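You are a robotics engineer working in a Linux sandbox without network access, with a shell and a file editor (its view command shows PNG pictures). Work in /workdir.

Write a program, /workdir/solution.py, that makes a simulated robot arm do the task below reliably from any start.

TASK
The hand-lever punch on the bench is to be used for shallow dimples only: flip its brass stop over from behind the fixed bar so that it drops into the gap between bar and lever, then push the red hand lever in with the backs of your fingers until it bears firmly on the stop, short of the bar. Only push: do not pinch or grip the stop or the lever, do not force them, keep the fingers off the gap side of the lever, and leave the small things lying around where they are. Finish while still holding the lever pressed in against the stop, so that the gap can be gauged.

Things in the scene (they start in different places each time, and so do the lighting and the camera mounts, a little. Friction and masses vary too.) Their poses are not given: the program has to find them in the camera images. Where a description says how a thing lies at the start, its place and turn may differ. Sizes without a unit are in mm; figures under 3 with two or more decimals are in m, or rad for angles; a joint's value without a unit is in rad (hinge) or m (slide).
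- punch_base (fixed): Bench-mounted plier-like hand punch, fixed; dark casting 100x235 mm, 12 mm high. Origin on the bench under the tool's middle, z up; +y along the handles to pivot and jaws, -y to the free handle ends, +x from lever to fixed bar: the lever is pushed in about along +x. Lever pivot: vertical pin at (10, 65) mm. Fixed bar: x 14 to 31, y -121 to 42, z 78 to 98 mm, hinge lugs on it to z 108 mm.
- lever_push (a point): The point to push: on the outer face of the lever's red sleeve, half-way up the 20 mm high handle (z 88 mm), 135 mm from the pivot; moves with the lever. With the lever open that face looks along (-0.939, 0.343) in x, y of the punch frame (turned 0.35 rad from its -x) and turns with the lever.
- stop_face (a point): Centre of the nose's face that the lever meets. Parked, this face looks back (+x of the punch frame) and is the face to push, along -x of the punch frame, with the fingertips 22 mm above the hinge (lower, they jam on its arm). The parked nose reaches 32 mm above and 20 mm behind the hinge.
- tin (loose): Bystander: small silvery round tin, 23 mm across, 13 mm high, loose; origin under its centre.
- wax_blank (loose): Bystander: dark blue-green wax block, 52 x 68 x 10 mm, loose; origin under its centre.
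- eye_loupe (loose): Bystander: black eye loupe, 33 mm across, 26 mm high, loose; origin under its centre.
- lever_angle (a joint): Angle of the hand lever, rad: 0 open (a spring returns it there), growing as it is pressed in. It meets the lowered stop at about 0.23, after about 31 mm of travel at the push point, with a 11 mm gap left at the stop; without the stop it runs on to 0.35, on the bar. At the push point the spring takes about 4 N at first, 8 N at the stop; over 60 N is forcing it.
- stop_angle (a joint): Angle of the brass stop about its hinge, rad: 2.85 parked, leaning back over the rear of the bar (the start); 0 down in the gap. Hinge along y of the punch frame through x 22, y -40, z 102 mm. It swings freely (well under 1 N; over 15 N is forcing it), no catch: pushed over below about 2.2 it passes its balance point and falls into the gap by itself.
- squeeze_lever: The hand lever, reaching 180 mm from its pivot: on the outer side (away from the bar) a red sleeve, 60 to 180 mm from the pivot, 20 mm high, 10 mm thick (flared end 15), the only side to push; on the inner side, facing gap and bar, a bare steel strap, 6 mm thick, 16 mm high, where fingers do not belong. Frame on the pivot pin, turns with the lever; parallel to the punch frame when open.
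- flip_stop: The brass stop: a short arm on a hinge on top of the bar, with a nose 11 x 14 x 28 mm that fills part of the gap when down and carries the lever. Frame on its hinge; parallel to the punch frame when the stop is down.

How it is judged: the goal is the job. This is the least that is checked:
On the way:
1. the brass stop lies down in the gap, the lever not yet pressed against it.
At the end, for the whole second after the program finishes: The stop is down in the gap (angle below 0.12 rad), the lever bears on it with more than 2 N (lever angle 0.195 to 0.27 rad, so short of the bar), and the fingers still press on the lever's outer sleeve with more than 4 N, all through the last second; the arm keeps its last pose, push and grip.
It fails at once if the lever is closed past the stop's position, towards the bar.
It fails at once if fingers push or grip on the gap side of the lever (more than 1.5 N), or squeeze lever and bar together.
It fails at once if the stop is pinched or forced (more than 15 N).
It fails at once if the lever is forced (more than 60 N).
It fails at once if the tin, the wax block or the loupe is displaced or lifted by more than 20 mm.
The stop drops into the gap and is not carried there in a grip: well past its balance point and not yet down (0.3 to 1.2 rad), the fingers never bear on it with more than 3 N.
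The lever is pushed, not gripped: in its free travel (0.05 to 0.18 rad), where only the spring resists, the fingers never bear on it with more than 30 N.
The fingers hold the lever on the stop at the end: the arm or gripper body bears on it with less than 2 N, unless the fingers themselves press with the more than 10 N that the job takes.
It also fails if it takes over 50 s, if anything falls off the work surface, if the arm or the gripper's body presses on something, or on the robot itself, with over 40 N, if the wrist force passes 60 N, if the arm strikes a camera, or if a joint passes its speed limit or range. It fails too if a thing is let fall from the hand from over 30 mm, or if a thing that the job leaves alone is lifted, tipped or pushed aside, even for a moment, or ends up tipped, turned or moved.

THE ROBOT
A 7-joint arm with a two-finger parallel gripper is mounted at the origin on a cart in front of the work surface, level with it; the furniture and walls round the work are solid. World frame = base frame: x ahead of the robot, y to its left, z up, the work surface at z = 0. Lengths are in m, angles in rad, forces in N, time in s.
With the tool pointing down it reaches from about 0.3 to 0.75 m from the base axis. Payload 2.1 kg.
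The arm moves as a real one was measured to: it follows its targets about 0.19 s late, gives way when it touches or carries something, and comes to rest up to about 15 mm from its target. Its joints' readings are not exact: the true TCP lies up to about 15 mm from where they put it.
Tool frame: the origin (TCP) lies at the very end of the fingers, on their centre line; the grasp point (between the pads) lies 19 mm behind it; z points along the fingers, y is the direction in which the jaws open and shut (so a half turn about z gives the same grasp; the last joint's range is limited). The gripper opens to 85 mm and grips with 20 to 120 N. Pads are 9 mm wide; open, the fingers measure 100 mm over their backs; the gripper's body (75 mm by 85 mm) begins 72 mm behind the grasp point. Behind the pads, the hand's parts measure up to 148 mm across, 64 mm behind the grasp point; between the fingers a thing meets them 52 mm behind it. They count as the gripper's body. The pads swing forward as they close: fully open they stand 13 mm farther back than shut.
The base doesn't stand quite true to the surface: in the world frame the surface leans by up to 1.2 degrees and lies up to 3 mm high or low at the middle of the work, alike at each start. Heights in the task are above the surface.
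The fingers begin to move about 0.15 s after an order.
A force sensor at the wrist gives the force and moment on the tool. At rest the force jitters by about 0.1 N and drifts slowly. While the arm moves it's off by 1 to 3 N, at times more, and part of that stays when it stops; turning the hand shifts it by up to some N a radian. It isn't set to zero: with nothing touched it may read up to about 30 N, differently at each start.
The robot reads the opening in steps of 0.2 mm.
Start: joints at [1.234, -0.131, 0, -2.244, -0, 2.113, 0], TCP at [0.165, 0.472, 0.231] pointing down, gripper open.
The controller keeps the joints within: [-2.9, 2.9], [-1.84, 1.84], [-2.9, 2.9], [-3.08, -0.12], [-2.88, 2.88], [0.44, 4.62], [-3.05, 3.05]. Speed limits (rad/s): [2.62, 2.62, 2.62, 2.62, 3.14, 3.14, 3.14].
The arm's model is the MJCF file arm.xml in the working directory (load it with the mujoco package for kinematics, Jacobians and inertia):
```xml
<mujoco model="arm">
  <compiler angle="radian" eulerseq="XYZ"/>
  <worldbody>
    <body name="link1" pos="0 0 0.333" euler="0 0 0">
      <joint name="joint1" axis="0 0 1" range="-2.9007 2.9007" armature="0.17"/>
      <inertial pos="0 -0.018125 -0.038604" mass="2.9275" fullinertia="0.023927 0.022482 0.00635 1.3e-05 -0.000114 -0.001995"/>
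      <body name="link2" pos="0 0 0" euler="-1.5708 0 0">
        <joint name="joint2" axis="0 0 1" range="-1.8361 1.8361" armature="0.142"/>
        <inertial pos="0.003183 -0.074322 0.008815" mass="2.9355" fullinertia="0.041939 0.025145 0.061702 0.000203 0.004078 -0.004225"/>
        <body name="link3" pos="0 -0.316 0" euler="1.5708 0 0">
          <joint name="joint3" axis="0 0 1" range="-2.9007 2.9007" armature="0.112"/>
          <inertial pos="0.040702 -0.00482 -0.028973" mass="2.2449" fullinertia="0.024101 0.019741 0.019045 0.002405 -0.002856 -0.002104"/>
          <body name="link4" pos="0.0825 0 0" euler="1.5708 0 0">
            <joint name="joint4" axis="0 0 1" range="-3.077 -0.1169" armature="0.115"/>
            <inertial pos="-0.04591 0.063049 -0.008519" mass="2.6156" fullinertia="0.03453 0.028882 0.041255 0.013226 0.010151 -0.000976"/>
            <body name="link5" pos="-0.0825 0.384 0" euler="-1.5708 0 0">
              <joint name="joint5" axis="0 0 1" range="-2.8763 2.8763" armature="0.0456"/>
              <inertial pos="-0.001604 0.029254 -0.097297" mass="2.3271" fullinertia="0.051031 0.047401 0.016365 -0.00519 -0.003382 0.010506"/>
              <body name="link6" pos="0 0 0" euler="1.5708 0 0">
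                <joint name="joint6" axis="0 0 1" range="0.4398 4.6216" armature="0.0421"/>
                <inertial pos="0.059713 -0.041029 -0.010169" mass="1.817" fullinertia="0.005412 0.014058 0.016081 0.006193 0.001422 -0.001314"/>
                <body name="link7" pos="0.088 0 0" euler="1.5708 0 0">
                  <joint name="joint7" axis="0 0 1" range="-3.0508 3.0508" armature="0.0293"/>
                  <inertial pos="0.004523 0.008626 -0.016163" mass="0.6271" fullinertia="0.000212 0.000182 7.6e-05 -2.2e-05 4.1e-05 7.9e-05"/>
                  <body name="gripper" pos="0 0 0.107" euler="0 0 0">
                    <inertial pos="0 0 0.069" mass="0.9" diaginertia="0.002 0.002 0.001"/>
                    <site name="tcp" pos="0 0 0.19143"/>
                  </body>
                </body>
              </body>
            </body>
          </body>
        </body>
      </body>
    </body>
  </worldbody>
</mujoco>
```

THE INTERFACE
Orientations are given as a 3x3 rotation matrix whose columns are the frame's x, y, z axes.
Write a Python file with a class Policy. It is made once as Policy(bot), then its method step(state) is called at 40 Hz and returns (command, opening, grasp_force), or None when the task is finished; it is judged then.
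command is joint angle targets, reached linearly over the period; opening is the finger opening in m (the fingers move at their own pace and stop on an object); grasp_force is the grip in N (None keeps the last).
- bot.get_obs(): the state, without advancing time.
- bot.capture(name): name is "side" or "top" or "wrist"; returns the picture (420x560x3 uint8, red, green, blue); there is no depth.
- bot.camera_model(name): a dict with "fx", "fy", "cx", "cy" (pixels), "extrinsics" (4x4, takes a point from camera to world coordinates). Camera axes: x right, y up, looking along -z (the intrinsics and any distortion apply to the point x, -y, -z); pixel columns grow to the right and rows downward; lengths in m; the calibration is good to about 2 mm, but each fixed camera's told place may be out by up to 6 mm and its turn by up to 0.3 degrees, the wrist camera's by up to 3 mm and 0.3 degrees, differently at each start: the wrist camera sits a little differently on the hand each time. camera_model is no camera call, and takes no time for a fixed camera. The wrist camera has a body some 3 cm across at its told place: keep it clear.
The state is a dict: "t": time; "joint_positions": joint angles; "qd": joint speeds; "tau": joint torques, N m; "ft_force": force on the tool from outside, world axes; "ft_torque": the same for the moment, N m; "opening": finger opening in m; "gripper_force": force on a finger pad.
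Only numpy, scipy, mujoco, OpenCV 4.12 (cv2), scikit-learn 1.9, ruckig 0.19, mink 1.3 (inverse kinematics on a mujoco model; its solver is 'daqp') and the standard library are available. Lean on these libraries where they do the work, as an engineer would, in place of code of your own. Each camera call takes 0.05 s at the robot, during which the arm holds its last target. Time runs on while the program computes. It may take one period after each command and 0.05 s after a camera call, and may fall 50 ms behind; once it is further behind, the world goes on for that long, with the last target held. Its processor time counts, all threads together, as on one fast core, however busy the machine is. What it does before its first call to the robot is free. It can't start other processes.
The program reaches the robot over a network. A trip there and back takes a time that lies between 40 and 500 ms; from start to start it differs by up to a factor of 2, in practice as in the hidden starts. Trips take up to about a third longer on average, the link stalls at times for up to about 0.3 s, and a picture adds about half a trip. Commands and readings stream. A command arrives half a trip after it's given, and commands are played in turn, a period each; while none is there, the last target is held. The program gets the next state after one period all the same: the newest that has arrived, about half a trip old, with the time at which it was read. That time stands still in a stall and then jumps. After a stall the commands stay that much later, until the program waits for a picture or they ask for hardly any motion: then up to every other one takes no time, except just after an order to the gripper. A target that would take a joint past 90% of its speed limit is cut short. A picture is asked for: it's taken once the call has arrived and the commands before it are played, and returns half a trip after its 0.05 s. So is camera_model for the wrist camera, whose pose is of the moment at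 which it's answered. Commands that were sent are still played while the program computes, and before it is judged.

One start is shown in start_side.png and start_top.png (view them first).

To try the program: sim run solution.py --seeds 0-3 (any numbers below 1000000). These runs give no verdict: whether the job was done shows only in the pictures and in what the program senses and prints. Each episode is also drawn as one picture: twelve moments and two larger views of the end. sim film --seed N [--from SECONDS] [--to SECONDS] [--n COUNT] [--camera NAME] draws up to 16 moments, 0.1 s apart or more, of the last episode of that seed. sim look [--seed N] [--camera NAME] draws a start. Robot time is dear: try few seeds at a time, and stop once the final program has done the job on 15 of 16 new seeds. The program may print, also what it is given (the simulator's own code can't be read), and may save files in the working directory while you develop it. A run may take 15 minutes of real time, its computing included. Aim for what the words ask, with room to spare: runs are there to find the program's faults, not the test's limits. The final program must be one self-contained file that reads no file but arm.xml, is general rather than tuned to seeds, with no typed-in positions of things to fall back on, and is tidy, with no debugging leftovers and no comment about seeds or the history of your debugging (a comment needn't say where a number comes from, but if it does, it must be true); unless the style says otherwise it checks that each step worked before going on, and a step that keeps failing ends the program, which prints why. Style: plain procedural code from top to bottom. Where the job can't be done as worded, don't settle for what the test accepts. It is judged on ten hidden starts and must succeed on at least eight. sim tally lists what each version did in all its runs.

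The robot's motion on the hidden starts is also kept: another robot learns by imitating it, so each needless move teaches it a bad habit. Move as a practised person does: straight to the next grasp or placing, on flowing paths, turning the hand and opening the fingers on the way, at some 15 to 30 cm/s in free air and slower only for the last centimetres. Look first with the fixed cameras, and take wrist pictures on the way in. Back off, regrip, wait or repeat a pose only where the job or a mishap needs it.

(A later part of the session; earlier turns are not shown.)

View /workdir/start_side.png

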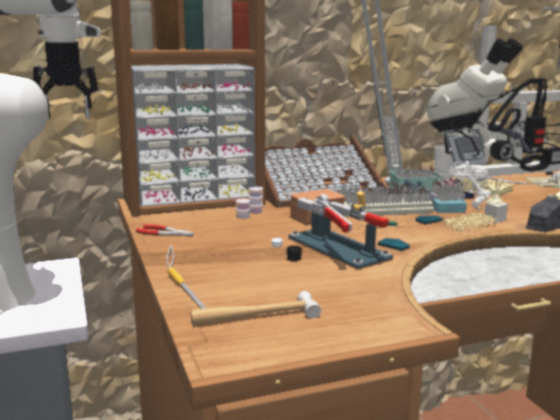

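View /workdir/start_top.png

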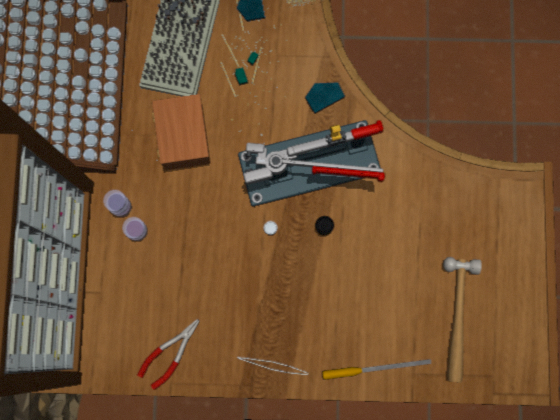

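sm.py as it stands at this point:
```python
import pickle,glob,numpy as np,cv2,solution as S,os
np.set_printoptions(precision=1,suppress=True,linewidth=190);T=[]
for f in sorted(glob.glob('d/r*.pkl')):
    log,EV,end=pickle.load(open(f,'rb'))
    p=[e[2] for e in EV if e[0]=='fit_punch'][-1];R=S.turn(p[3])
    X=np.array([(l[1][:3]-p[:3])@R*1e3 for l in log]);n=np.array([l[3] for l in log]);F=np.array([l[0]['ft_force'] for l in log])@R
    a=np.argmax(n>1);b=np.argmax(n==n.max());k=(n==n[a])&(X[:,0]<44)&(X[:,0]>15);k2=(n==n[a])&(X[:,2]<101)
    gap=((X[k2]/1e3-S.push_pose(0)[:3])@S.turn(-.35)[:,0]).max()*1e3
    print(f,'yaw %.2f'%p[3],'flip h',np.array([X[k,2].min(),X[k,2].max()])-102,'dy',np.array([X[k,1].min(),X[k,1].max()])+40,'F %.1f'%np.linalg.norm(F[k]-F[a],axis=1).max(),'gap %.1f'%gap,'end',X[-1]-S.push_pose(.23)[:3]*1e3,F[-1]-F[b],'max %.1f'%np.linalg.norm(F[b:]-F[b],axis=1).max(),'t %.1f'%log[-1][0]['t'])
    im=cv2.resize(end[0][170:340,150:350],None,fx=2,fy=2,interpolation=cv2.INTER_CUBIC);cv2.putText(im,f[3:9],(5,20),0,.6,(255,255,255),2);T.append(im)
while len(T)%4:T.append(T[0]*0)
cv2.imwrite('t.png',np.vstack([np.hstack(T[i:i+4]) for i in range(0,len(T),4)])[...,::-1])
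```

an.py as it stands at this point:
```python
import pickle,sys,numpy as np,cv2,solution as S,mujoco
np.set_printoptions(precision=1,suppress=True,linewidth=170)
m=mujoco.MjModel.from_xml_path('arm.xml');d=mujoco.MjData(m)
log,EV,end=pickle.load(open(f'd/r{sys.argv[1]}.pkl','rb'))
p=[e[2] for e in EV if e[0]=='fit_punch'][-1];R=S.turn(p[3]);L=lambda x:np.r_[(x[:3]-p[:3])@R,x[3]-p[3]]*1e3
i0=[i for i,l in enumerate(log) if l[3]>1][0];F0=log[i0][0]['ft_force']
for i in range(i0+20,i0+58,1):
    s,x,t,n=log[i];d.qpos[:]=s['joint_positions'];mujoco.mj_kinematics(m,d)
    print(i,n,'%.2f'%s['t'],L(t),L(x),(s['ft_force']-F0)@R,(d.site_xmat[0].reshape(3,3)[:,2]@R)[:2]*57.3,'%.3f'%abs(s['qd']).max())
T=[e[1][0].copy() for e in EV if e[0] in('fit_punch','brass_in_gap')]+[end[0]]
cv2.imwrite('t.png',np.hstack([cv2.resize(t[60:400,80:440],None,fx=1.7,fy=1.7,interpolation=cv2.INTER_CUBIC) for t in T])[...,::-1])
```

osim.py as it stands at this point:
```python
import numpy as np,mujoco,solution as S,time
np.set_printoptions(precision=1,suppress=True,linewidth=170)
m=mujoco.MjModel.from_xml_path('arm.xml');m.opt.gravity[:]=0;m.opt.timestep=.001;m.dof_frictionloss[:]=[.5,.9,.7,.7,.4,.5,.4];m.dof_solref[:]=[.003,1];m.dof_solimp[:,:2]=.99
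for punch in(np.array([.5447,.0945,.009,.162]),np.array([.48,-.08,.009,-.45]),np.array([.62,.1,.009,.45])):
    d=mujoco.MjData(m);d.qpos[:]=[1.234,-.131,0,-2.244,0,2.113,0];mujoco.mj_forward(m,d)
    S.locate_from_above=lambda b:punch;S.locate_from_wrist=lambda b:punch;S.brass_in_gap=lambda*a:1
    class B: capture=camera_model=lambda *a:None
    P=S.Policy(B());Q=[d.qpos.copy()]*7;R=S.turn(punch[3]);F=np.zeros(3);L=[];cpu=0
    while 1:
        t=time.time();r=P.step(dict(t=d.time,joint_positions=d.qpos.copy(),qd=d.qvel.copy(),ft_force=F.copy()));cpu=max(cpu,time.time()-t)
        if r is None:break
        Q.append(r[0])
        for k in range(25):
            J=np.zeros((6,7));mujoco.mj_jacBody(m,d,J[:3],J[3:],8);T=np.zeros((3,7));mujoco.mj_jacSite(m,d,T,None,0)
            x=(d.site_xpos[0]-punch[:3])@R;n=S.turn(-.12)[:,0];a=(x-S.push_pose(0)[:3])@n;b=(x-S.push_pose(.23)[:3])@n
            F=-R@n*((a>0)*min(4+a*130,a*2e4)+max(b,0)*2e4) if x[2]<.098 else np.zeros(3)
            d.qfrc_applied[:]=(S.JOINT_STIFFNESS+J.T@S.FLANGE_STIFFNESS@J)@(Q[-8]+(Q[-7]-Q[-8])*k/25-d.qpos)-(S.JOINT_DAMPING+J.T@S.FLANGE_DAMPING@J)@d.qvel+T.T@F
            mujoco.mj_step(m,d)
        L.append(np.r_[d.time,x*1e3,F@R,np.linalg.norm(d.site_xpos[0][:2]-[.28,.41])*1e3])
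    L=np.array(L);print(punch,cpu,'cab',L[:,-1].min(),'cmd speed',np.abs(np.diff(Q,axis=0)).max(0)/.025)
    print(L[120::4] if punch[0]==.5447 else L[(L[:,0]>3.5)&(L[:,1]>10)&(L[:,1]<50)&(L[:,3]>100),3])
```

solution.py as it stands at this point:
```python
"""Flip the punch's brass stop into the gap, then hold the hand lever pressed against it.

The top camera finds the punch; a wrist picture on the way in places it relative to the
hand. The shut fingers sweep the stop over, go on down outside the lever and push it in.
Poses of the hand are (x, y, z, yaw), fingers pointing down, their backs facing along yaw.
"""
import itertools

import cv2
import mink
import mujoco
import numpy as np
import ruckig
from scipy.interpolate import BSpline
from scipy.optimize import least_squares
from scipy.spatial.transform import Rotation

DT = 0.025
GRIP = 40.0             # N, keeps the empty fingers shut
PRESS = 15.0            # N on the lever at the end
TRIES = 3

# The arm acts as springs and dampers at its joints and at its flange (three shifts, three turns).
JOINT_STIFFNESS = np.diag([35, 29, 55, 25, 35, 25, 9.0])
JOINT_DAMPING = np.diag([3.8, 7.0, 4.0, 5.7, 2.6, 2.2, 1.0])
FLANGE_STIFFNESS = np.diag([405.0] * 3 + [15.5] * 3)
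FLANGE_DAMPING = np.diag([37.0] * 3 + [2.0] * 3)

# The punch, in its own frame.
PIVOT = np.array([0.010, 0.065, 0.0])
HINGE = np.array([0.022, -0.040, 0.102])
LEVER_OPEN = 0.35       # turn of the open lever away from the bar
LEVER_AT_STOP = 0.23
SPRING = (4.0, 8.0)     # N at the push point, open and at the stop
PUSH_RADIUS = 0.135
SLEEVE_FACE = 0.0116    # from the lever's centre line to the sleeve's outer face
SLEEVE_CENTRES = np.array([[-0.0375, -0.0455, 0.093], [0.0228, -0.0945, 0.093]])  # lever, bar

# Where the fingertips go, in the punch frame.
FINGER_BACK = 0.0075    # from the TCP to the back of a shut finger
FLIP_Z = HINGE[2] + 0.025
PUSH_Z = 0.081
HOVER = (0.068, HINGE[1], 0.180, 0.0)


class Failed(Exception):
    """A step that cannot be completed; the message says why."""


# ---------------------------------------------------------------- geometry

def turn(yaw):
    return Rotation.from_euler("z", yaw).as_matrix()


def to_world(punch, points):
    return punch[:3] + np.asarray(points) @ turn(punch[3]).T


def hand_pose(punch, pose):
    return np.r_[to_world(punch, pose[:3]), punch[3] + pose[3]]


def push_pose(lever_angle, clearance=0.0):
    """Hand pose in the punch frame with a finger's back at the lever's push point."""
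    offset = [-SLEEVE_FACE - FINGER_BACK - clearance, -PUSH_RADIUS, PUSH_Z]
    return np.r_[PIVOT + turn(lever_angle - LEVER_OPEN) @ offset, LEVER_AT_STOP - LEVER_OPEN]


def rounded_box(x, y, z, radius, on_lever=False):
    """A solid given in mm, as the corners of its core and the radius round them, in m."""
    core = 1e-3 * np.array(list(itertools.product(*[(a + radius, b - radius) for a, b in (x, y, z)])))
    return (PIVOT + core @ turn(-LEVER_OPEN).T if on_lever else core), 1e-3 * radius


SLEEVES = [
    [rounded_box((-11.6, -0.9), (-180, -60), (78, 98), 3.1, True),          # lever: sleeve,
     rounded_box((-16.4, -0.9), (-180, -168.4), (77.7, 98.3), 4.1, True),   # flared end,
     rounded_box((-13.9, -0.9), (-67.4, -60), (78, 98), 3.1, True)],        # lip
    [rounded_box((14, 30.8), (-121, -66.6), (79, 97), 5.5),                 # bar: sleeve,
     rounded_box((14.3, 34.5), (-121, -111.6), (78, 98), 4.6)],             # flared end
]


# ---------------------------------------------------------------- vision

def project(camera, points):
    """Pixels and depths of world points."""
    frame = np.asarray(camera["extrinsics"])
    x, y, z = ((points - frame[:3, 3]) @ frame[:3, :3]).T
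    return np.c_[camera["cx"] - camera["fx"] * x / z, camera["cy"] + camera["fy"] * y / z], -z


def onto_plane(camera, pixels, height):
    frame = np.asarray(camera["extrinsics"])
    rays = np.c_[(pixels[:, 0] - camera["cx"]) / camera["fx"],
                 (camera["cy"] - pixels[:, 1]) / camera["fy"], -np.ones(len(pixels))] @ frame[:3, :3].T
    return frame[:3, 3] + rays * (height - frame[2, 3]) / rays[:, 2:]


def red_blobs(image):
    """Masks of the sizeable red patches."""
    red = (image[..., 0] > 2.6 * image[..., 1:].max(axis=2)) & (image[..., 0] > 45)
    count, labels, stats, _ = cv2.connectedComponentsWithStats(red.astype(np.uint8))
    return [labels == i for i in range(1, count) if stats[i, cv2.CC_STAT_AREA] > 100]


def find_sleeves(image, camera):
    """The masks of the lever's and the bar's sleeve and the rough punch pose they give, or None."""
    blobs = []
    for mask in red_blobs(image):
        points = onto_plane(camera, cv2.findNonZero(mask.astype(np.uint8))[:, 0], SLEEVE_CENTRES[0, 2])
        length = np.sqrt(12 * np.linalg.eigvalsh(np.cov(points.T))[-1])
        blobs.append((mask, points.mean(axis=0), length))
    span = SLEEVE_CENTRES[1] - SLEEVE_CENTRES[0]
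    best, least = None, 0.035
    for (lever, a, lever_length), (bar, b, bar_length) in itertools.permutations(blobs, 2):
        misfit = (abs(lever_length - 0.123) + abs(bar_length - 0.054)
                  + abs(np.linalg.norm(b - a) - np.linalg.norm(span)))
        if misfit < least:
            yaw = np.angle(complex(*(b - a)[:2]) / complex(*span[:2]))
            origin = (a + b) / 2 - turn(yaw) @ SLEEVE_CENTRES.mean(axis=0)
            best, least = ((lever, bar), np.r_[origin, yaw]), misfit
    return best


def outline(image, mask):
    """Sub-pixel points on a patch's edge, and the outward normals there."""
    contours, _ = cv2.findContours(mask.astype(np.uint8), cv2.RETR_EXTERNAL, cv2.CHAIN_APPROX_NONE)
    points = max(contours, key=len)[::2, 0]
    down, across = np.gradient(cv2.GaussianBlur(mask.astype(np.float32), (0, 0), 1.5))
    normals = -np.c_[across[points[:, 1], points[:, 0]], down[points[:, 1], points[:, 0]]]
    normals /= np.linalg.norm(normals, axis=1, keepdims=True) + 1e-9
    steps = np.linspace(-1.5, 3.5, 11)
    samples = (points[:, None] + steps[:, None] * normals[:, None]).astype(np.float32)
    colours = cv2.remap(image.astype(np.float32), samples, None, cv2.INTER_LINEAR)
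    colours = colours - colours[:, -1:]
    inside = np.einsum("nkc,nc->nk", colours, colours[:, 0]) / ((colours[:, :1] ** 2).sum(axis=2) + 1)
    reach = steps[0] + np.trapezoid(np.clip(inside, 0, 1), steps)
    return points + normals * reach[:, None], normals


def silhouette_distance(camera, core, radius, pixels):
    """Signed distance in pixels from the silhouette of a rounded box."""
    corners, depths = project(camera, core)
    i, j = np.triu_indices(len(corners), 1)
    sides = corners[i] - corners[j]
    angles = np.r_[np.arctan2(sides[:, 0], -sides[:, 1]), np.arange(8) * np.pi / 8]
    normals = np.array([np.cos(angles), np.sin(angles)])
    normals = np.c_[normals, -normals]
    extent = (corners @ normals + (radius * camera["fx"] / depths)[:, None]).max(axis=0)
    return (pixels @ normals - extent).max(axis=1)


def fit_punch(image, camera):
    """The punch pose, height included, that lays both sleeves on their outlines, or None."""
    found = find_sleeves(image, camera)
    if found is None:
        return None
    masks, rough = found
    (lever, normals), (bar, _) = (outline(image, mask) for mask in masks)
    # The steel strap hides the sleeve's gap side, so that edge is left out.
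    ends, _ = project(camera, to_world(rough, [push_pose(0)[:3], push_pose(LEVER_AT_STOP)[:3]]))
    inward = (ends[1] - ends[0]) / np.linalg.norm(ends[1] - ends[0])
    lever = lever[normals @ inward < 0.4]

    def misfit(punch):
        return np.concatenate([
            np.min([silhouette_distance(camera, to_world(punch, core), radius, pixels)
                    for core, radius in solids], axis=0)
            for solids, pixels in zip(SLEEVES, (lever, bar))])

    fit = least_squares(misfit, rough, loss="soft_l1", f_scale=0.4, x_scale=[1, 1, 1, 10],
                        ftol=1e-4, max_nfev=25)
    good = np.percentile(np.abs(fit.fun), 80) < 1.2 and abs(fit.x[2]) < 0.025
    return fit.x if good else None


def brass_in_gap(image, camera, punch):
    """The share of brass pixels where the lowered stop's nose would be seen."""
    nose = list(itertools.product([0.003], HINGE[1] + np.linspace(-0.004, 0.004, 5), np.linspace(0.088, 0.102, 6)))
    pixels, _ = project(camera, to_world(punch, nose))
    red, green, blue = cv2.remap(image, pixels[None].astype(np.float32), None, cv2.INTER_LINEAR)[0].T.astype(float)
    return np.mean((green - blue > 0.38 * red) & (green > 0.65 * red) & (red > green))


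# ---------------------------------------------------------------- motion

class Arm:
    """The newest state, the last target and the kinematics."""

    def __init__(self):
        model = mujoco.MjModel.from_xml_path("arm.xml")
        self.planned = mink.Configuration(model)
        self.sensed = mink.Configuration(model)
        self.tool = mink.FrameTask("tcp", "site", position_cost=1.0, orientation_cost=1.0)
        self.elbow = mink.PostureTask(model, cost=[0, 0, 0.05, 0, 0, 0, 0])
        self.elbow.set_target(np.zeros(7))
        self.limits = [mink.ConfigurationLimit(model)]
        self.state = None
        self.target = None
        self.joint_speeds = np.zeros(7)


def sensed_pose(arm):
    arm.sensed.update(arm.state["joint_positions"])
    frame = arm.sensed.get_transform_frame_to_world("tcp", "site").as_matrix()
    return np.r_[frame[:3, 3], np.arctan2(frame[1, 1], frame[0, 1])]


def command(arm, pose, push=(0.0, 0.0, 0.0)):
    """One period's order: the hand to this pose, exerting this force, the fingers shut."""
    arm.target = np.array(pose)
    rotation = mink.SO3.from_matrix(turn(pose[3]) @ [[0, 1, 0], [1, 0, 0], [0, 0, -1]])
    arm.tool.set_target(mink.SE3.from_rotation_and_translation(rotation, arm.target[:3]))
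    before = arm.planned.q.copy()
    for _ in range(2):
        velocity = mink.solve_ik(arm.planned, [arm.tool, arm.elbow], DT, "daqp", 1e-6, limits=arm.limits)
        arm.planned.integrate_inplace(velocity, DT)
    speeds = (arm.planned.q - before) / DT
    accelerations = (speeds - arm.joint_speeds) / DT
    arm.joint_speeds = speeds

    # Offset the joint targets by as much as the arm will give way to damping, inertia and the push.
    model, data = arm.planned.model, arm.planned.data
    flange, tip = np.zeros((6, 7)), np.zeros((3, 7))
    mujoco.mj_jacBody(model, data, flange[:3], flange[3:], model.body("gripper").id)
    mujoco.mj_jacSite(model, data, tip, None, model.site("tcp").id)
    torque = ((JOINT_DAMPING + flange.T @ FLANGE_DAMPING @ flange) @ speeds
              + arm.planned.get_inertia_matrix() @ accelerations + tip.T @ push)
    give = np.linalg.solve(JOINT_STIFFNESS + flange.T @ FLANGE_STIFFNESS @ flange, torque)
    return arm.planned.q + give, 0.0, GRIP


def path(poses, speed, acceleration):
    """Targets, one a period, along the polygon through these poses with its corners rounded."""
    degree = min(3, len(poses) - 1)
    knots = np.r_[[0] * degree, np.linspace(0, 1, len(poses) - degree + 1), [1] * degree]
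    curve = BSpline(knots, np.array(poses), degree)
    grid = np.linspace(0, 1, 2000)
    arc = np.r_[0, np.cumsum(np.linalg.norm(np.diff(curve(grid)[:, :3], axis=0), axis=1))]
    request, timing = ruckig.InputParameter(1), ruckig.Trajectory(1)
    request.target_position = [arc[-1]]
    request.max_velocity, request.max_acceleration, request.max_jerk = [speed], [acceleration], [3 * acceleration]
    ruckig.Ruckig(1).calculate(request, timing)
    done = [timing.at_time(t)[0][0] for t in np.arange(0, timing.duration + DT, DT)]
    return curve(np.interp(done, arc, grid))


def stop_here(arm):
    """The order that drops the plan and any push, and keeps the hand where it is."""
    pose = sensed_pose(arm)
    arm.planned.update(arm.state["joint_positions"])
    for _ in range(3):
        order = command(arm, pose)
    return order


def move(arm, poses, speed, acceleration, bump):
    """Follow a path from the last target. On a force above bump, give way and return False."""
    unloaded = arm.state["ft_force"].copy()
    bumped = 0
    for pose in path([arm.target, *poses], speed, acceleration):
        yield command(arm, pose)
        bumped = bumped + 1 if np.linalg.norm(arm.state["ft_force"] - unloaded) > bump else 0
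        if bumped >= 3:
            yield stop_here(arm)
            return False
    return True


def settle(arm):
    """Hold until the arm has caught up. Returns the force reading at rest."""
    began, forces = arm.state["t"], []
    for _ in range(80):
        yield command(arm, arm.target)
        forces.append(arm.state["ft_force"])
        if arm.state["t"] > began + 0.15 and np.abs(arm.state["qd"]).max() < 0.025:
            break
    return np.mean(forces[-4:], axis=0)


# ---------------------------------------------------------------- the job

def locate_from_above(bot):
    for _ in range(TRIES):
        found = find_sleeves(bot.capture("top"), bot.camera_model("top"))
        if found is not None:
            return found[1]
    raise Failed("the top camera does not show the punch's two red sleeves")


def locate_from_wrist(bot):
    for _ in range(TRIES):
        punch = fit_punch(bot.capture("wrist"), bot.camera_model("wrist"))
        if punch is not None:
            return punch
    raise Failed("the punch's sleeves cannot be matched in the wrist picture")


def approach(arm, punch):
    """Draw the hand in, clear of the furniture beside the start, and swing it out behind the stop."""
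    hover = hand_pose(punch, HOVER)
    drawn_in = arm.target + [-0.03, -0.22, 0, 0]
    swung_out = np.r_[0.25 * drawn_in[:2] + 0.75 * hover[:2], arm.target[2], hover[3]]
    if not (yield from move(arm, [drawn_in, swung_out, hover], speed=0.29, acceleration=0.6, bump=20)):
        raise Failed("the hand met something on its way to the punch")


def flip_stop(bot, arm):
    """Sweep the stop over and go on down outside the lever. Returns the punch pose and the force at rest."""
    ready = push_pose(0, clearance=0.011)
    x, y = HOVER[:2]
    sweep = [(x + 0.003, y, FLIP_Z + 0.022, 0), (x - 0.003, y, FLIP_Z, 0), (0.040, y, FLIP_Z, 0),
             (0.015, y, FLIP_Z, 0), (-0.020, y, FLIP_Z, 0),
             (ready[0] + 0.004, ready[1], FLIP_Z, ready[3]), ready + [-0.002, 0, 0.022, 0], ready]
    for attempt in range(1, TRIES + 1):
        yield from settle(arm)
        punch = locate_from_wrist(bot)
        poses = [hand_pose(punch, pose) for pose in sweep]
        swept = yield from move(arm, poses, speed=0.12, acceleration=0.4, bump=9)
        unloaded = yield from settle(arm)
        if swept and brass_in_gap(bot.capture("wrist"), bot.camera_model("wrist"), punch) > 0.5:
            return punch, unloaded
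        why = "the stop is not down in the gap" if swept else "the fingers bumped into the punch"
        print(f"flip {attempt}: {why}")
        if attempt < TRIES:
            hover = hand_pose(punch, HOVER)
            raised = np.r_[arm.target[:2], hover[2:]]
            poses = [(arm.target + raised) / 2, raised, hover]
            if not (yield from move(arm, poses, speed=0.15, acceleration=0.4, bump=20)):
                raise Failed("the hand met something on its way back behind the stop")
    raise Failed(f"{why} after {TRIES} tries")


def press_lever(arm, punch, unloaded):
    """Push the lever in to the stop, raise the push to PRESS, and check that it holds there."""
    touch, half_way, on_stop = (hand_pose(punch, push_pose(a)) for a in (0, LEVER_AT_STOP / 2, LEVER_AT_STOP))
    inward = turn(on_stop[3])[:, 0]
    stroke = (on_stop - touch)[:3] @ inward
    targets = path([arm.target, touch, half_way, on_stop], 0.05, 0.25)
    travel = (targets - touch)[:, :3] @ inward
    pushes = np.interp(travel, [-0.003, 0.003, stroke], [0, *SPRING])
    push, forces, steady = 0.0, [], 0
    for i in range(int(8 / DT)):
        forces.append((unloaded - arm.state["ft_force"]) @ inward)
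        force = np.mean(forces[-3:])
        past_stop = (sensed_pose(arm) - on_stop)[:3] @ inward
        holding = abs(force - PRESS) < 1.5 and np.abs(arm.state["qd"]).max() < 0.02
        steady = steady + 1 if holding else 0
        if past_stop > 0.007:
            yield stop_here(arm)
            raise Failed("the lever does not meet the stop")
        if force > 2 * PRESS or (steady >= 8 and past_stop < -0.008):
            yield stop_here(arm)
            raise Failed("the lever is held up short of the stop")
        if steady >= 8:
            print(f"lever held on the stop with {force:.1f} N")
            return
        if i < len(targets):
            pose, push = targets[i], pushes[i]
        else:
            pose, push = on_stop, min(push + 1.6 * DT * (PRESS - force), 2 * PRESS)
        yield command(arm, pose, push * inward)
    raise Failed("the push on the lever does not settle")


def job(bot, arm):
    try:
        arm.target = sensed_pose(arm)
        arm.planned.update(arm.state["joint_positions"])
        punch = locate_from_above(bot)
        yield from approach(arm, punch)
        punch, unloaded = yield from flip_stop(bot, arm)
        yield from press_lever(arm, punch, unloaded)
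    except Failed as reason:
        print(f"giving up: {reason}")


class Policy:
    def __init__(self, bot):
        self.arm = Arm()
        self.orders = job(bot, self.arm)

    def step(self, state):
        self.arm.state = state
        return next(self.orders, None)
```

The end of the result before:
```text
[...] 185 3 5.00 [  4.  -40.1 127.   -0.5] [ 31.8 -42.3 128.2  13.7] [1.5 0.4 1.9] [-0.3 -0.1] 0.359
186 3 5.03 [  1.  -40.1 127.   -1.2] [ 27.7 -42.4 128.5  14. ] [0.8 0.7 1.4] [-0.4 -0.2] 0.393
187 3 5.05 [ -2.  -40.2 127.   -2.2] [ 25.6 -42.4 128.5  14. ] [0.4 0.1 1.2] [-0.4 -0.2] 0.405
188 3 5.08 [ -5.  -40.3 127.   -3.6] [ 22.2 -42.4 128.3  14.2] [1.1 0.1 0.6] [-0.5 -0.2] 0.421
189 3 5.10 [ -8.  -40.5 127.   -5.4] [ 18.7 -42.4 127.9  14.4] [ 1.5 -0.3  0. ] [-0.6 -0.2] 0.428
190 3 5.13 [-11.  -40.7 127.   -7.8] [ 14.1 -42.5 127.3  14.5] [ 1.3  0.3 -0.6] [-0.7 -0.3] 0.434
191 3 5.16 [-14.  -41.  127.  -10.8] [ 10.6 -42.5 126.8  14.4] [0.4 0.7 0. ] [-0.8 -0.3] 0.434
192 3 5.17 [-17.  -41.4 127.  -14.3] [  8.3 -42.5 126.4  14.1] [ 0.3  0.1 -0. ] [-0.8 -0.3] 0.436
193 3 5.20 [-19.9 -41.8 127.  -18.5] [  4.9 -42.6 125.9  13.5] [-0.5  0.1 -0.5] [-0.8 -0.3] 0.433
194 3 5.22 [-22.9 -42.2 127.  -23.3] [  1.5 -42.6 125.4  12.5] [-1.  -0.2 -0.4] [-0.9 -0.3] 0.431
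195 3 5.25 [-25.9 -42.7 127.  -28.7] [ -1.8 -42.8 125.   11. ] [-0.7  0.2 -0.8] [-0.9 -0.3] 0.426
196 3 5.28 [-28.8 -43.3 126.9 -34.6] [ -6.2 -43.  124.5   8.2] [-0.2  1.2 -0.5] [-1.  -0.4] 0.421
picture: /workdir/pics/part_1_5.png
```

```bash
cd /workdir; cat > fr.py <<'E'
import pickle,glob,numpy as np,mujoco
np.set_printoptions(precision=2,suppress=True,linewidth=160)
m=mujoco.MjModel.from_xml_path('arm.xml');d=mujoco.MjData(m)
for f in sorted(glob.glob('d/[er]*.pkl')):
    st=[l[0] for l in pickle.load(open(f,'rb'))[0]]
    if 'r' in f[2]:st=st[:230]
    t=np.array([s['t'] for s in st]);V=np.array([s['qd'] for s in st]);Y=[];W=[]
    for i in range(2,len(t)-2):
        if not .04<t[i+1]-t[i-1]<.06:continue
        d.qpos[:]=st[i]['joint_positions'];d.qvel[:]=V[i];mujoco.mj_forward(m,d);a=np.zeros(7);mujoco.mj_mulM(m,d,a,(V[i+1]-V[i-1])/(t[i+1]-t[i-1]))
        Y.append(st[i]['tau']-d.qfrc_bias-a);W.append(V[i])
    Y=np.array(Y);W=np.array(W)
    print(f,*[np.array([np.median(Y[(s*W[:,j]>.015)&(s*W[:,j]<.3),j]) if ((s*W[:,j]>.015)&(s*W[:,j]<.3)).any() else np.nan for j in range(7)]) for s in(1,-1)])
E
python fr.py
```

```text
d/e0.523.pkl [1.02 0.43 1.13 1.15  nan 0.68 0.39] [-0.41 -1.73  0.06 -0.72   nan -0.57 -0.42]
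d/e0.540.pkl [1.08 0.48 1.17 1.21  nan 0.72 0.42] [-0.37 -1.76  0.07 -0.64   nan -0.53 -0.39]
d/e0.598.pkl [1.08 0.47 1.11 1.27  nan 0.73 0.42] [-0.3  -1.91  0.03 -0.62   nan -0.52 -0.4 ]
d/r1.1407.pkl [ nan 0.5   nan 1.2   nan 0.69 0.42] [-0.42 -1.35 -0.01 -0.69   nan -0.55 -0.4 ]
d/r1.4139.pkl [1.12 0.51 1.14 1.17 0.22 0.61 0.39] [-0.42 -1.7   0.02 -0.69  0.02 -0.58 -0.42]
d/r2.6187.pkl [1.09 0.53 1.18 1.22  nan 0.64 0.39] [-0.39 -1.12  0.01 -0.64   nan -0.58 -0.41]
d/r5.9607.pkl [1.08 0.47 1.11 1.2   nan 0.64 0.42] [-0.43 -1.6  -0.01 -0.63   nan -0.57 -0.39]
```

```bash
cd /workdir; python - <<'E'
s=open('solution.py').read()
def rep(a,b):
    global s
    assert a in s,a
    s=s.replace(a,b)
rep('''FLANGE_STIFFNESS =''','''JOINT_FRICTION = np.array([0.7, 0.95, 0.5, 0.85, 0.1, 0.55, 0.35])
JOINT_BIAS = np.array([0.34, -0.5, 0.58, 0.27, 0.12, 0.06, 0.0])
FLANGE_STIFFNESS =''')
rep("give way to damping, inertia and the push.","give way to friction, damping, inertia and the push.")
rep('''    torque = ((JOINT_DAMPING''','''    torque = (JOINT_BIAS + JOINT_FRICTION * np.tanh(speeds / 0.05)
              + (JOINT_DAMPING''')
rep('''    arc = np.r_[0, np.cumsum(np.linalg.norm(np.diff(curve(grid)[:, :3], axis=0), axis=1))]
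''','''    # Turning counts as extra distance, which slows the hand in tight bends.
    velocity, bend = curve(grid, 1)[:, :3], curve(grid, 2)[:, :3]
    pace = np.linalg.norm(velocity, axis=1)
    turning = np.linalg.norm(np.cross(velocity, bend), axis=1) / (pace ** 2 + 1e-12)
    arc = cumulative_trapezoid(pace + 0.02 * gaussian_filter1d(turning, 80), grid, initial=0)
''')
rep("from scipy.interpolate import BSpline\n","from scipy.integrate import cumulative_trapezoid\nfrom scipy.interpolate import BSpline\nfrom scipy.ndimage import gaussian_filter1d\n")
rep("FLIP_Z = HINGE[2] + 0.025\n","")
rep("HOVER = (0.068, HINGE[1], 0.180, 0.0)\n","""HOVER = (0.070, HINGE[1], 0.180, 0.0)
# The flip, as (x, z) of the leading fingertip from the hinge. It meets the face 22 mm up and
# rises with it as it turns: a level push would have to slide down the face, and wedges.
FLIP = [(0.044, 0.048), (0.038, 0.022), (0.024, 0.0165), (0.014, 0.0215), (0.004, 0.0285),
        (-0.015, 0.029), (-0.050, 0.028)]
""")
a=s.index("    x, y = HOVER[:2]");b=s.index("    for attempt in")
s=s[:a]+'''    sweep = [(*(HINGE + [x + FINGER_BACK, 0, z]), 0) for x, z in FLIP]
    sweep += [ready + [0.004, 0, 0.045, 0], ready + [-0.003, 0, 0.022, 0], ready]
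'''+s[b:]
rep("speed=0.12,","speed=0.15,")
rep("PUSH_Z = 0.081","PUSH_Z = 0.082")
open('solution.py','w').write(s)
s=open('osim.py').read()
rep("[.5,.9,.7,.7,.4,.5,.4]","[.74,1.05,.55,.93,.1,.62,.4]")
rep("+T.T@F","+T.T@F-S.JOINT_BIAS")
rep("L[120::4]","L[140:260:2]")
rep("100),3])","100),1:4].T-[[29.5],[-40],[102]])")
open('osim.py','w').write(s)
E
python osim.py
```

```text
lever held on the stop with 14.0 N
[0.5 0.1 0.  0.2] 0.0035262107849121094 cab 106.87063645405041 cmd speed [0.7 0.8 0.2 0.9 0.1 0.3 1. ]
[[  3.5  71.  -38.9 179.8   0.    0.    0.  483.3]
 [  3.6  71.  -38.9 179.8   0.    0.    0.  483.3]
 [  3.6  71.  -38.9 179.8   0.    0.    0.  483.3]
 [  3.7  71.  -38.9 179.8   0.    0.    0.  483.3]
 [  3.7  71.  -38.9 179.8   0.    0.    0.  483.3]
 [  3.8  70.9 -38.9 179.6   0.    0.    0.  483.3]
 [  3.8  70.8 -38.9 178.9   0.    0.    0.  483.2]
 [  3.9  70.6 -38.9 177.4   0.    0.    0.  483. ]
 [  3.9  70.7 -38.9 175.    0.    0.    0.  483.1]
 [  4.   71.1 -38.9 171.4   0.    0.    0.  483.4]
 [  4.   71.5 -38.9 166.7   0.    0.    0.  483.6]
 [  4.1  71.7 -38.9 161.1   0.    0.    0.  483.8]
 [  4.1  71.7 -38.9 154.9   0.    0.    0.  483.8]
 [  4.2  71.4 -38.9 148.5   0.    0.    0.  483.6]
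 [  4.2  70.8 -38.9 142.3   0.    0.    0.  483.2]
 [  4.3  69.7 -38.8 136.4   0.    0.    0.  482.4]
 [  4.3  68.  -38.8 131.4   0.    0.    0.  481.4]
 [  4.4  66.  -38.6 127.2   0.    0.    0.  480.2]
 [  4.4  64.  -38.5 123.8   0.    0.    0.  478.9]
 [  4.5  61.7 -38.4 121.3   0.    0.    0.  477.5]
 [  4.5  59.1 -38.3 119.7   0.    0.    0.  475.9]
 [  4.6  56.3 -38.1 119.1   0.    0.    0.  474.2]
 [  4.6  53.3 -38.  119.2   0.    0.    0.  472.4]
 [  4.7  50.  -37.8 120.1   0.    0.    0.  470.5]
 [  4.7  46.3 -37.7 121.8   0.    0.    0.  468.3]
 [  4.8  42.2 -37.7 124.5   0.    0.    0.  466. ]
 [  4.8  37.6 -37.7 127.8   0.    0.    0.  463.6]
 [  4.9  33.  -37.7 130.1   0.    0.    0.  461.2]
 [  4.9  28.1 -37.7 131.5   0.    0.    0.  458.6]
 [  5.   22.7 -37.7 132.    0.    0.    0.  455.8]
 [  5.   16.3 -37.8 131.9   0.    0.    0.  452.6]
 [  5.1   9.4 -37.8 131.5   0.    0.    0.  449.2]
 [  5.1   2.2 -37.9 131.1   0.    0.    0.  445.8]
 [  5.2  -4.8 -38.2 130.7   0.    0.    0.  442.8]
 [  5.2 -11.6 -38.8 130.3   0.    0.    0.  440.2]
 [  5.3 -18.3 -39.8 130.    0.    0.    0.  438.2]
 [  5.3 -24.7 -41.2 129.6   0.    0.    0.  436.7]
 [  5.4 -31.  -42.9 129.2   0.    0.    0.  435.6]
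 [  5.4 -36.9 -44.7 128.6   0.    0.    0.  434.8]
 [  5.5 -42.4 -46.3 127.7   0.    0.    0.  434.2]
 [  5.5 -47.4 -47.8 126.4   0.    0.    0.  433.6]
 [  5.6 -51.8 -49.  124.7   0.    0.    0.  433.1]
 [  5.6 -55.7 -49.9 122.4   0.    0.    0.  432.5]
 [  5.7 -58.8 -50.4 119.6   0.    0.    0.  431.9]
 [  5.7 -61.4 -50.6 116.1   0.    0.    0.  431.2]
 [  5.8 -63.6 -50.6 112.4   0.    0.    0.  430.4]
 [  5.8 -65.  -50.4 108.2   0.    0.    0.  429.8]
 [  5.9 -65.8 -50.3 103.7   0.    0.    0.  429.4]
 [  5.9 -66.1 -50.3  99.2   0.    0.    0.  429.3]
 [  6.  -66.  -50.3  94.8   0.    0.    0.  429.4]
 [  6.  -65.6 -50.4  91.    0.    0.    0.  429.6]
 [  6.1 -65.1 -50.4  87.8   0.    0.    0.  429.8]
 [  6.1 -64.7 -50.4  85.4   0.    0.    0.  429.9]
 [  6.2 -64.6 -50.5  83.8   0.    0.    0.  430. ]
 [  6.2 -64.7 -50.4  82.9   0.    0.    0.  429.9]
 [  6.3 -64.8 -50.4  82.6   0.    0.    0.  429.9]
 [  6.3 -64.8 -50.4  82.6   0.    0.    0.  429.9]
 [  6.4 -64.8 -50.4  82.6   0.    0.    0.  429.9]
 [  6.4 -64.8 -50.4  82.6   0.    0.    0.  429.9]
 [  6.5 -64.8 -50.4  82.6   0.    0.    0.  429.9]]
lever held on the stop with 14.0 N
[ 0.5 -0.1  0.  -0.5] 0.0026781558990478516 cab 113.44833326189301 cmd speed [0.9 0.8 0.2 0.7 0.1 0.4 0.9]
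[[ 19.   17.3  15.5  13.6  11.4   9.2   7.1   4.9   2.6   0.   -2.9  -6.1  -9.5 -13.  -16.6]
 [ -1.8  -1.8  -1.7  -1.7  -1.6  -1.5  -1.4  -1.3  -1.3  -1.3  -1.3  -1.3  -1.3  -1.2  -1.2]
 [ 18.8  19.7  21.   22.4  24.1  25.6  26.9  27.9  28.6  29.1  29.4  29.5  29.5  29.5  29.4]]
lever held on the stop with 14.1 N
[0.6 0.1 0.  0.5] 0.002829313278198242 cab 101.01437931630613 cmd speed [0.7 0.8 0.2 1.1 0.1 0.3 1.1]
[[ 19.2  17.3  15.2  12.9  10.4   8.    5.7   3.5   1.2  -1.1  -3.7  -6.6  -9.7 -13.  -16.5]
 [  1.3   1.2   1.2   1.1   1.1   1.    0.9   0.8   0.7   0.7   0.6   0.5   0.5   0.4   0.3]
 [ 19.   19.9  21.1  22.6  24.2  25.8  27.1  28.2  29.   29.5  29.8  30.   30.   29.8  29.7]]
```

```bash
cd /workdir; sed -i 's/(0.004, 0.0285)/(0.004, 0.0275)/; s/(-0.015, 0.029), (-0.050, 0.028)/(-0.015, 0.0265), (-0.050, 0.027)/; s|speeds / 0.05|speeds / 0.035|' solution.py; mv d/r*.pkl old/; cat solution.py tail.py > dev.py; sim run dev.py --seeds 3-6; python sm.py; sed -i 's/i0+20,i0+58/i0+30,i0+70/' an.py; python an.py 1.1407
```

```text
seed 3: ran (11.39 s)
  peaks (forces smoothed over 0.04 s; joint_speed as a share of its limit): {'wrist_N': 14.64, 'joint_speed': 0.35}
  printed:
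    lever held on the stop with 14.0 N
    log 2.3862 [('fit_punch', array([ 0.5441, -0.0331,  0.0107,  0.2779]), 0.047), ('brass_in_gap', np.float64(1.0), 0.001)]
seed 4: ran (12.11 s)
  peaks (forces smoothed over 0.04 s; joint_speed as a share of its limit): {'wrist_N': 14.48, 'joint_speed': 0.32}
  printed:
    lever held on the stop with 14.0 N
    log 5.9607 [('fit_punch', array([ 0.5525, -0.0535,  0.0057, -0.4694]), 0.059), ('brass_in_gap', np.float64(1.0), 0.002)]
seed 5: ran (11.52 s)
  peaks (forces smoothed over 0.04 s; joint_speed as a share of its limit): {'wrist_N': 14.63, 'joint_speed': 0.31}
  printed:
    lever held on the stop with 14.0 N
    log 1.1407 [('fit_punch', array([ 0.5082,  0.0025,  0.0065, -0.0184]), 0.037), ('brass_in_gap', np.float64(1.0), 0.0)]
seed 6: ran (11.65 s)
  peaks (forces smoothed over 0.04 s; joint_speed as a share of its limit): {'wrist_N': 14.6, 'joint_speed': 0.32}
  printed:
    lever held on the stop with 14.0 N
    log 2.6187 [('fit_punch', array([ 0.5411,  0.025 ,  0.0097, -0.3567]), 0.038), ('brass_in_gap', np.float64(1.0), 0.0)]
seed 3 drawn, picture: /workdir/pics/film_23_3.png
seed 4 drawn, picture: /workdir/pics/film_23_4.png
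seed 5 drawn, picture: /workdir/pics/film_23_5.png
seed 6 drawn, picture: /workdir/pics/film_23_6.png
4 run
d/r1.1407.pkl yaw -0.02 flip h [20.7 27.3] dy [3.1 3.2] F 2.5 gap -11.4 end [1.9 4.1 1.8] [-14.3   1.5  -3.1] max 14.7 t 10.0
d/r2.3862.pkl yaw 0.28 flip h [20.4 26.7] dy [0.7 1.3] F 2.0 gap -11.2 end [1.2 1.9 0.9] [-14.1   1.9  -3.1] max 14.6 t 9.8
d/r2.6187.pkl yaw -0.36 flip h [21.5 27. ] dy [-0.2  0.7] F 2.3 gap -10.1 end [1.1 2.5 2. ] [-13.9   2.4  -3.2] max 14.5 t 10.2
d/r5.9607.pkl yaw -0.47 flip h [21.1 27.7] dy [0.4 0.9] F 2.6 gap -10.3 end [0.2 3.3 2.2] [-13.7   2.1  -3. ] max 14.3 t 10.6
169 3 4.55 [ 67.9 -40.  132.3   0. ] [ 69.3 -36.9 147.3  -2.3] [-0.7 -0.7  0.6] [-0.2 -0. ] 0.217
170 3 4.58 [ 67.  -40.  130.3   0. ] [ 69.5 -37.3 144.8  -3. ] [0.8 0.1 0.5] [-0.2 -0. ] 0.226
171 3 4.60 [ 66.1 -40.  128.5   0. ] [ 69.6 -37.6 142.3  -3.5] [0.8 0.1 0.1] [-0.2 -0. ] 0.232
172 3 4.62 [ 65.  -40.  126.8   0. ] [ 69.4 -37.9 139.8  -3.9] [ 1.3  0.4 -0. ] [-0.2 -0. ] 0.235
173 3 4.65 [ 63.9 -40.  125.3  -0. ] [ 69.1 -38.  137.3  -4.1] [ 0.9  0.4 -0.4] [-0.2 -0. ] 0.235
174 3 4.67 [ 62.7 -40.  124.    0. ] [ 68.6 -38.  134.9  -4.3] [ 0.9 -0.  -0.7] [-0.2 -0. ] 0.232
175 3 4.70 [ 61.5 -40.  122.9   0. ] [ 67.9 -38.  132.7  -4.3] [ 0.3  0.1 -0.1] [-0.2 -0. ] 0.227
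176 3 4.72 [ 60.2 -40.  122.    0. ] [ 67.1 -37.9 130.6  -4.3] [ 0.4  0.4 -0. ] [-0.2 -0. ] 0.220
177 3 4.75 [ 58.9 -40.  121.3   0. ] [ 66.1 -37.9 128.7  -4.2] [0. 1. 0.] [-0.2 -0. ] 0.219
178 3 4.78 [ 57.5 -40.  120.8   0. ] [ 65.  -37.8 126.9  -4.2] [-1.3 -0.1  0. ] [-0.2 -0. ] 0.205
179 3 4.80 [ 56.1 -40.  120.4  -0. ] [ 64.  -37.8 125.3  -4.2] [-0.6  0.3 -1.1] [-0.2 -0. ] 0.199
180 3 4.83 [ 54.6 -40.  120.3   0. ] [ 63.  -37.7 123.7  -4.2] [-0.6  0.4 -1.3] [-0.2  0. ] 0.198
181 3 4.85 [ 53.1 -40.  120.3   0. ] [ 61.9 -37.7 122.4  -4.3] [-1.   0.6 -0.6] [-0.2 -0. ] 0.203
182 3 4.88 [ 51.5 -40.  120.4   0. ] [ 60.7 -37.6 121.2  -4.3] [-1.1  0.5 -0.6] [-0.2  0. ] 0.204
183 3 4.90 [ 49.9 -40.  120.8  -0. ] [ 59.5 -37.6 120.3  -4.3] [-0.3  0.9 -0.7] [-0.2 -0. ] 0.209
184 3 4.92 [ 48.1 -40.  121.4   0. ] [ 58.3 -37.5 119.6  -4.2] [-0.3  0.4 -1.1] [-0.2  0. ] 0.209
185 3 4.95 [ 46.2 -40.  122.3   0. ] [ 56.9 -37.5 119.1  -4.3] [-0.5  0.6 -0.6] [-0.2 -0. ] 0.210
186 3 4.97 [ 44.  -40.  123.4   0. ] [ 55.6 -37.4 118.8  -4.3] [-0.8  0.6 -0.9] [-0.2  0. ] 0.213
187 3 5.00 [ 41.7 -40.  124.7  -0. ] [ 54.1 -37.3 118.7  -4.2] [-0.6  0.3 -0.8] [-0.2  0. ] 0.213
188 3 5.03 [ 39.4 -40.  125.9  -0. ] [ 52.7 -37.3 118.8  -4.3] [-0.3  0.7 -0.4] [-0.2  0. ] 0.216
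189 3 5.05 [ 37.2 -40.  126.8   0. ] [ 51.1 -37.2 119.1  -4.3] [-0.2  0.9 -0.8] [-0.3  0. ] 0.219
190 3 5.08 [ 35.  -40.  127.6   0. ] [ 49.4 -37.1 119.6  -4.2] [-0.1  1.5 -0.7] [-0.3  0. ] 0.228
191 3 5.10 [ 32.8 -40.  128.2   0. ] [ 47.6 -37.1 120.4  -4.3] [ 0.5  1.5 -0.5] [-0.3  0. ] 0.249
192 3 5.12 [ 30.4 -40.  128.6   0. ] [ 45.7 -37.  121.4  -4.3] [ 1.3  0.6 -0.1] [-0.3  0. ] 0.292
193 3 5.15 [ 27.8 -40.  128.8   0. ] [ 43.7 -36.9 122.7  -4.4] [2.4 0.6 0.5] [-0.2  0. ] 0.331
194 3 5.17 [ 24.9 -40.  128.9   0. ] [ 41.7 -36.9 124.2  -4.5] [ 0.9 -0.3  1. ] [-0.2  0. ] 0.345
195 3 5.20 [ 21.8 -40.  128.9  -0. ] [ 39.7 -36.9 125.7  -4.6] [ 0.5 -0.1  0.9] [-0.1 -0. ] 0.331
196 3 5.22 [ 18.4 -40.  128.8   0. ] [ 37.7 -36.8 127.   -4.7] [ 0.2 -0.2  1.1] [-0.1 -0. ] 0.301
197 3 5.25 [ 14.9 -40.  128.8   0. ] [ 35.5 -36.8 127.9  -4.9] [0.3 0.3 1.3] [-0.1 -0. ] 0.291
198 3 5.28 [ 11.4 -40.  128.7  -0. ] [ 33.2 -36.8 128.6  -5. ] [0.8 0.1 0.6] [-0.1 -0. ] 0.314
199 3 5.30 [  7.9 -40.  128.7  -0.1] [ 30.7 -36.8 129.   -5.2] [ 1.3 -0.6 -0.1] [-0.1  0. ] 0.354
200 3 5.33 [  4.4 -40.  128.7  -0.3] [ 28.  -36.8 129.2  -5.4] [1.8 0.4 0.5] [-0.1  0. ] 0.398
201 3 5.35 [  0.9 -40.1 128.7  -1. ] [ 25.  -36.8 129.3  -5.7] [ 1.1  1.2 -0.2] [-0.1  0. ] 0.443
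202 3 5.38 [ -2.6 -40.2 128.7  -2.1] [ 21.7 -36.8 129.2  -5.9] [0.1 0.6 0.1] [-0.1  0. ] 0.481
203 3 5.40 [ -6.  -40.4 128.7  -3.8] [ 18.2 -36.8 129.   -6. ] [ 0.8  0.5 -0.4] [-0.1  0. ] 0.506
204 3 5.42 [ -9.4 -40.6 128.7  -6.1] [ 14.5 -36.9 128.8  -6.1] [-0.2  0.1 -0.4] [-0.1  0. ] 0.516
205 3 5.45 [-12.7 -40.9 128.7  -9. ] [ 10.7 -36.9 128.6  -6.1] [-0.3  0.5 -1.4] [-0.2  0. ] 0.514
206 3 5.47 [-16.  -41.2 128.7 -12.6] [  6.9 -36.9 128.5  -6.3] [ 0.3  0.3 -0.9] [-0.2  0. ] 0.506
207 3 5.50 [-19.3 -41.6 128.6 -16.9] [  3.2 -37.  128.3  -6.9] [-0.5  0.6  0.1] [-0.2  0. ] 0.496
208 3 5.53 [-22.5 -42.1 128.6 -21.9] [ -0.4 -37.2 128.3  -7.5] [ 0.4  0.3 -0.2] [-0.2  0. ] 0.484
```

```bash
cd /workdir; python - <<'E'
s=open('solution.py').read()
def rep(a,b):
    global s
    assert a in s,a
    s=s.replace(a,b)
rep('''def locate_from_wrist(bot):
    for _ in range(TRIES):
        punch = fit_punch(bot.capture("wrist"), bot.camera_model("wrist"))
''','''def wrist_view(bot, arm):
    """A wrist picture and the camera's pose, which only belong together if the hand stood still."""
    for _ in range(2 * TRIES):
        before = sensed_pose(arm)
        view = bot.capture("wrist"), bot.camera_model("wrist")
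        arm.state = bot.get_obs()
        if np.linalg.norm((sensed_pose(arm) - before)[:3]) < 0.002:
            return view
    raise Failed("the hand does not come to rest for a picture")


def locate_from_wrist(bot, arm):
    for _ in range(TRIES):
        punch = fit_punch(*wrist_view(bot, arm))
''')
rep("punch = locate_from_wrist(bot)","punch = locate_from_wrist(bot, arm)")
rep('''brass_in_gap(bot.capture("wrist"), bot.camera_model("wrist"), punch)''','''brass_in_gap(*wrist_view(bot, arm), punch)''')
rep('''    nose = list(itertools.product([0.003], HINGE[1] + np.linspace(-0.004, 0.004, 5), np.linspace(0.088, 0.102, 6)))
    pixels, _ = project(camera, to_world(punch, nose))
    red, green, blue = cv2.remap(image, pixels[None].astype(np.float32), None, cv2.INTER_LINEAR)[0].T.astype(float)
''','''    nose = [(0.003, HINGE[1] + y, z)
            for y in np.linspace(-0.004, 0.004, 5) for z in np.linspace(0.088, 0.102, 6)]
    pixels, _ = project(camera, to_world(punch, nose))
    colours = cv2.remap(image, pixels[None].astype(np.float32), None, cv2.INTER_LINEAR)
    red, green, blue = colours[0].T.astype(float)
''')
open('solution.py','w').write(s)
E
cat > miss.py <<'E'
_move=move;_k=[0]
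def move(arm,poses,**k):
    _k[0]+=1
    if _k[0]==2:poses=[p+[0,0,.02*(i<7),0] for i,p in enumerate(poses)]
    return (yield from _move(arm,poses,**k))
E
mv d/r*.pkl old/; cat solution.py miss.py tail.py > dev.py; sim run dev.py --seeds 8; python an.py $(ls d/r*|cut -c4-9) >/dev/null
```

View /workdir/t.png

```text
seed 8: ran (18.31 s)
  peaks (forces smoothed over 0.04 s; joint_speed as a share of its limit): {'wrist_N': 14.49, 'joint_speed': 0.31}
  printed:
    flip 1: the stop is not down in the gap
    lever held on the stop with 14.1 N
    log 0.1112 [('fit_punch', array([ 0.5097,  0.0293,  0.0092, -0.2217]), 0.047), ('brass_in_gap', np.float64(0.0), 0.0), ('fit_punch', array([ 0.5097,  0.0291,  0.0093, -0.2232]), 0.03), ('brass_in_gap', np.float64(1.0), 0.0)]
seed 8 drawn, picture: /workdir/pics/film_24_8.png
1 run
```

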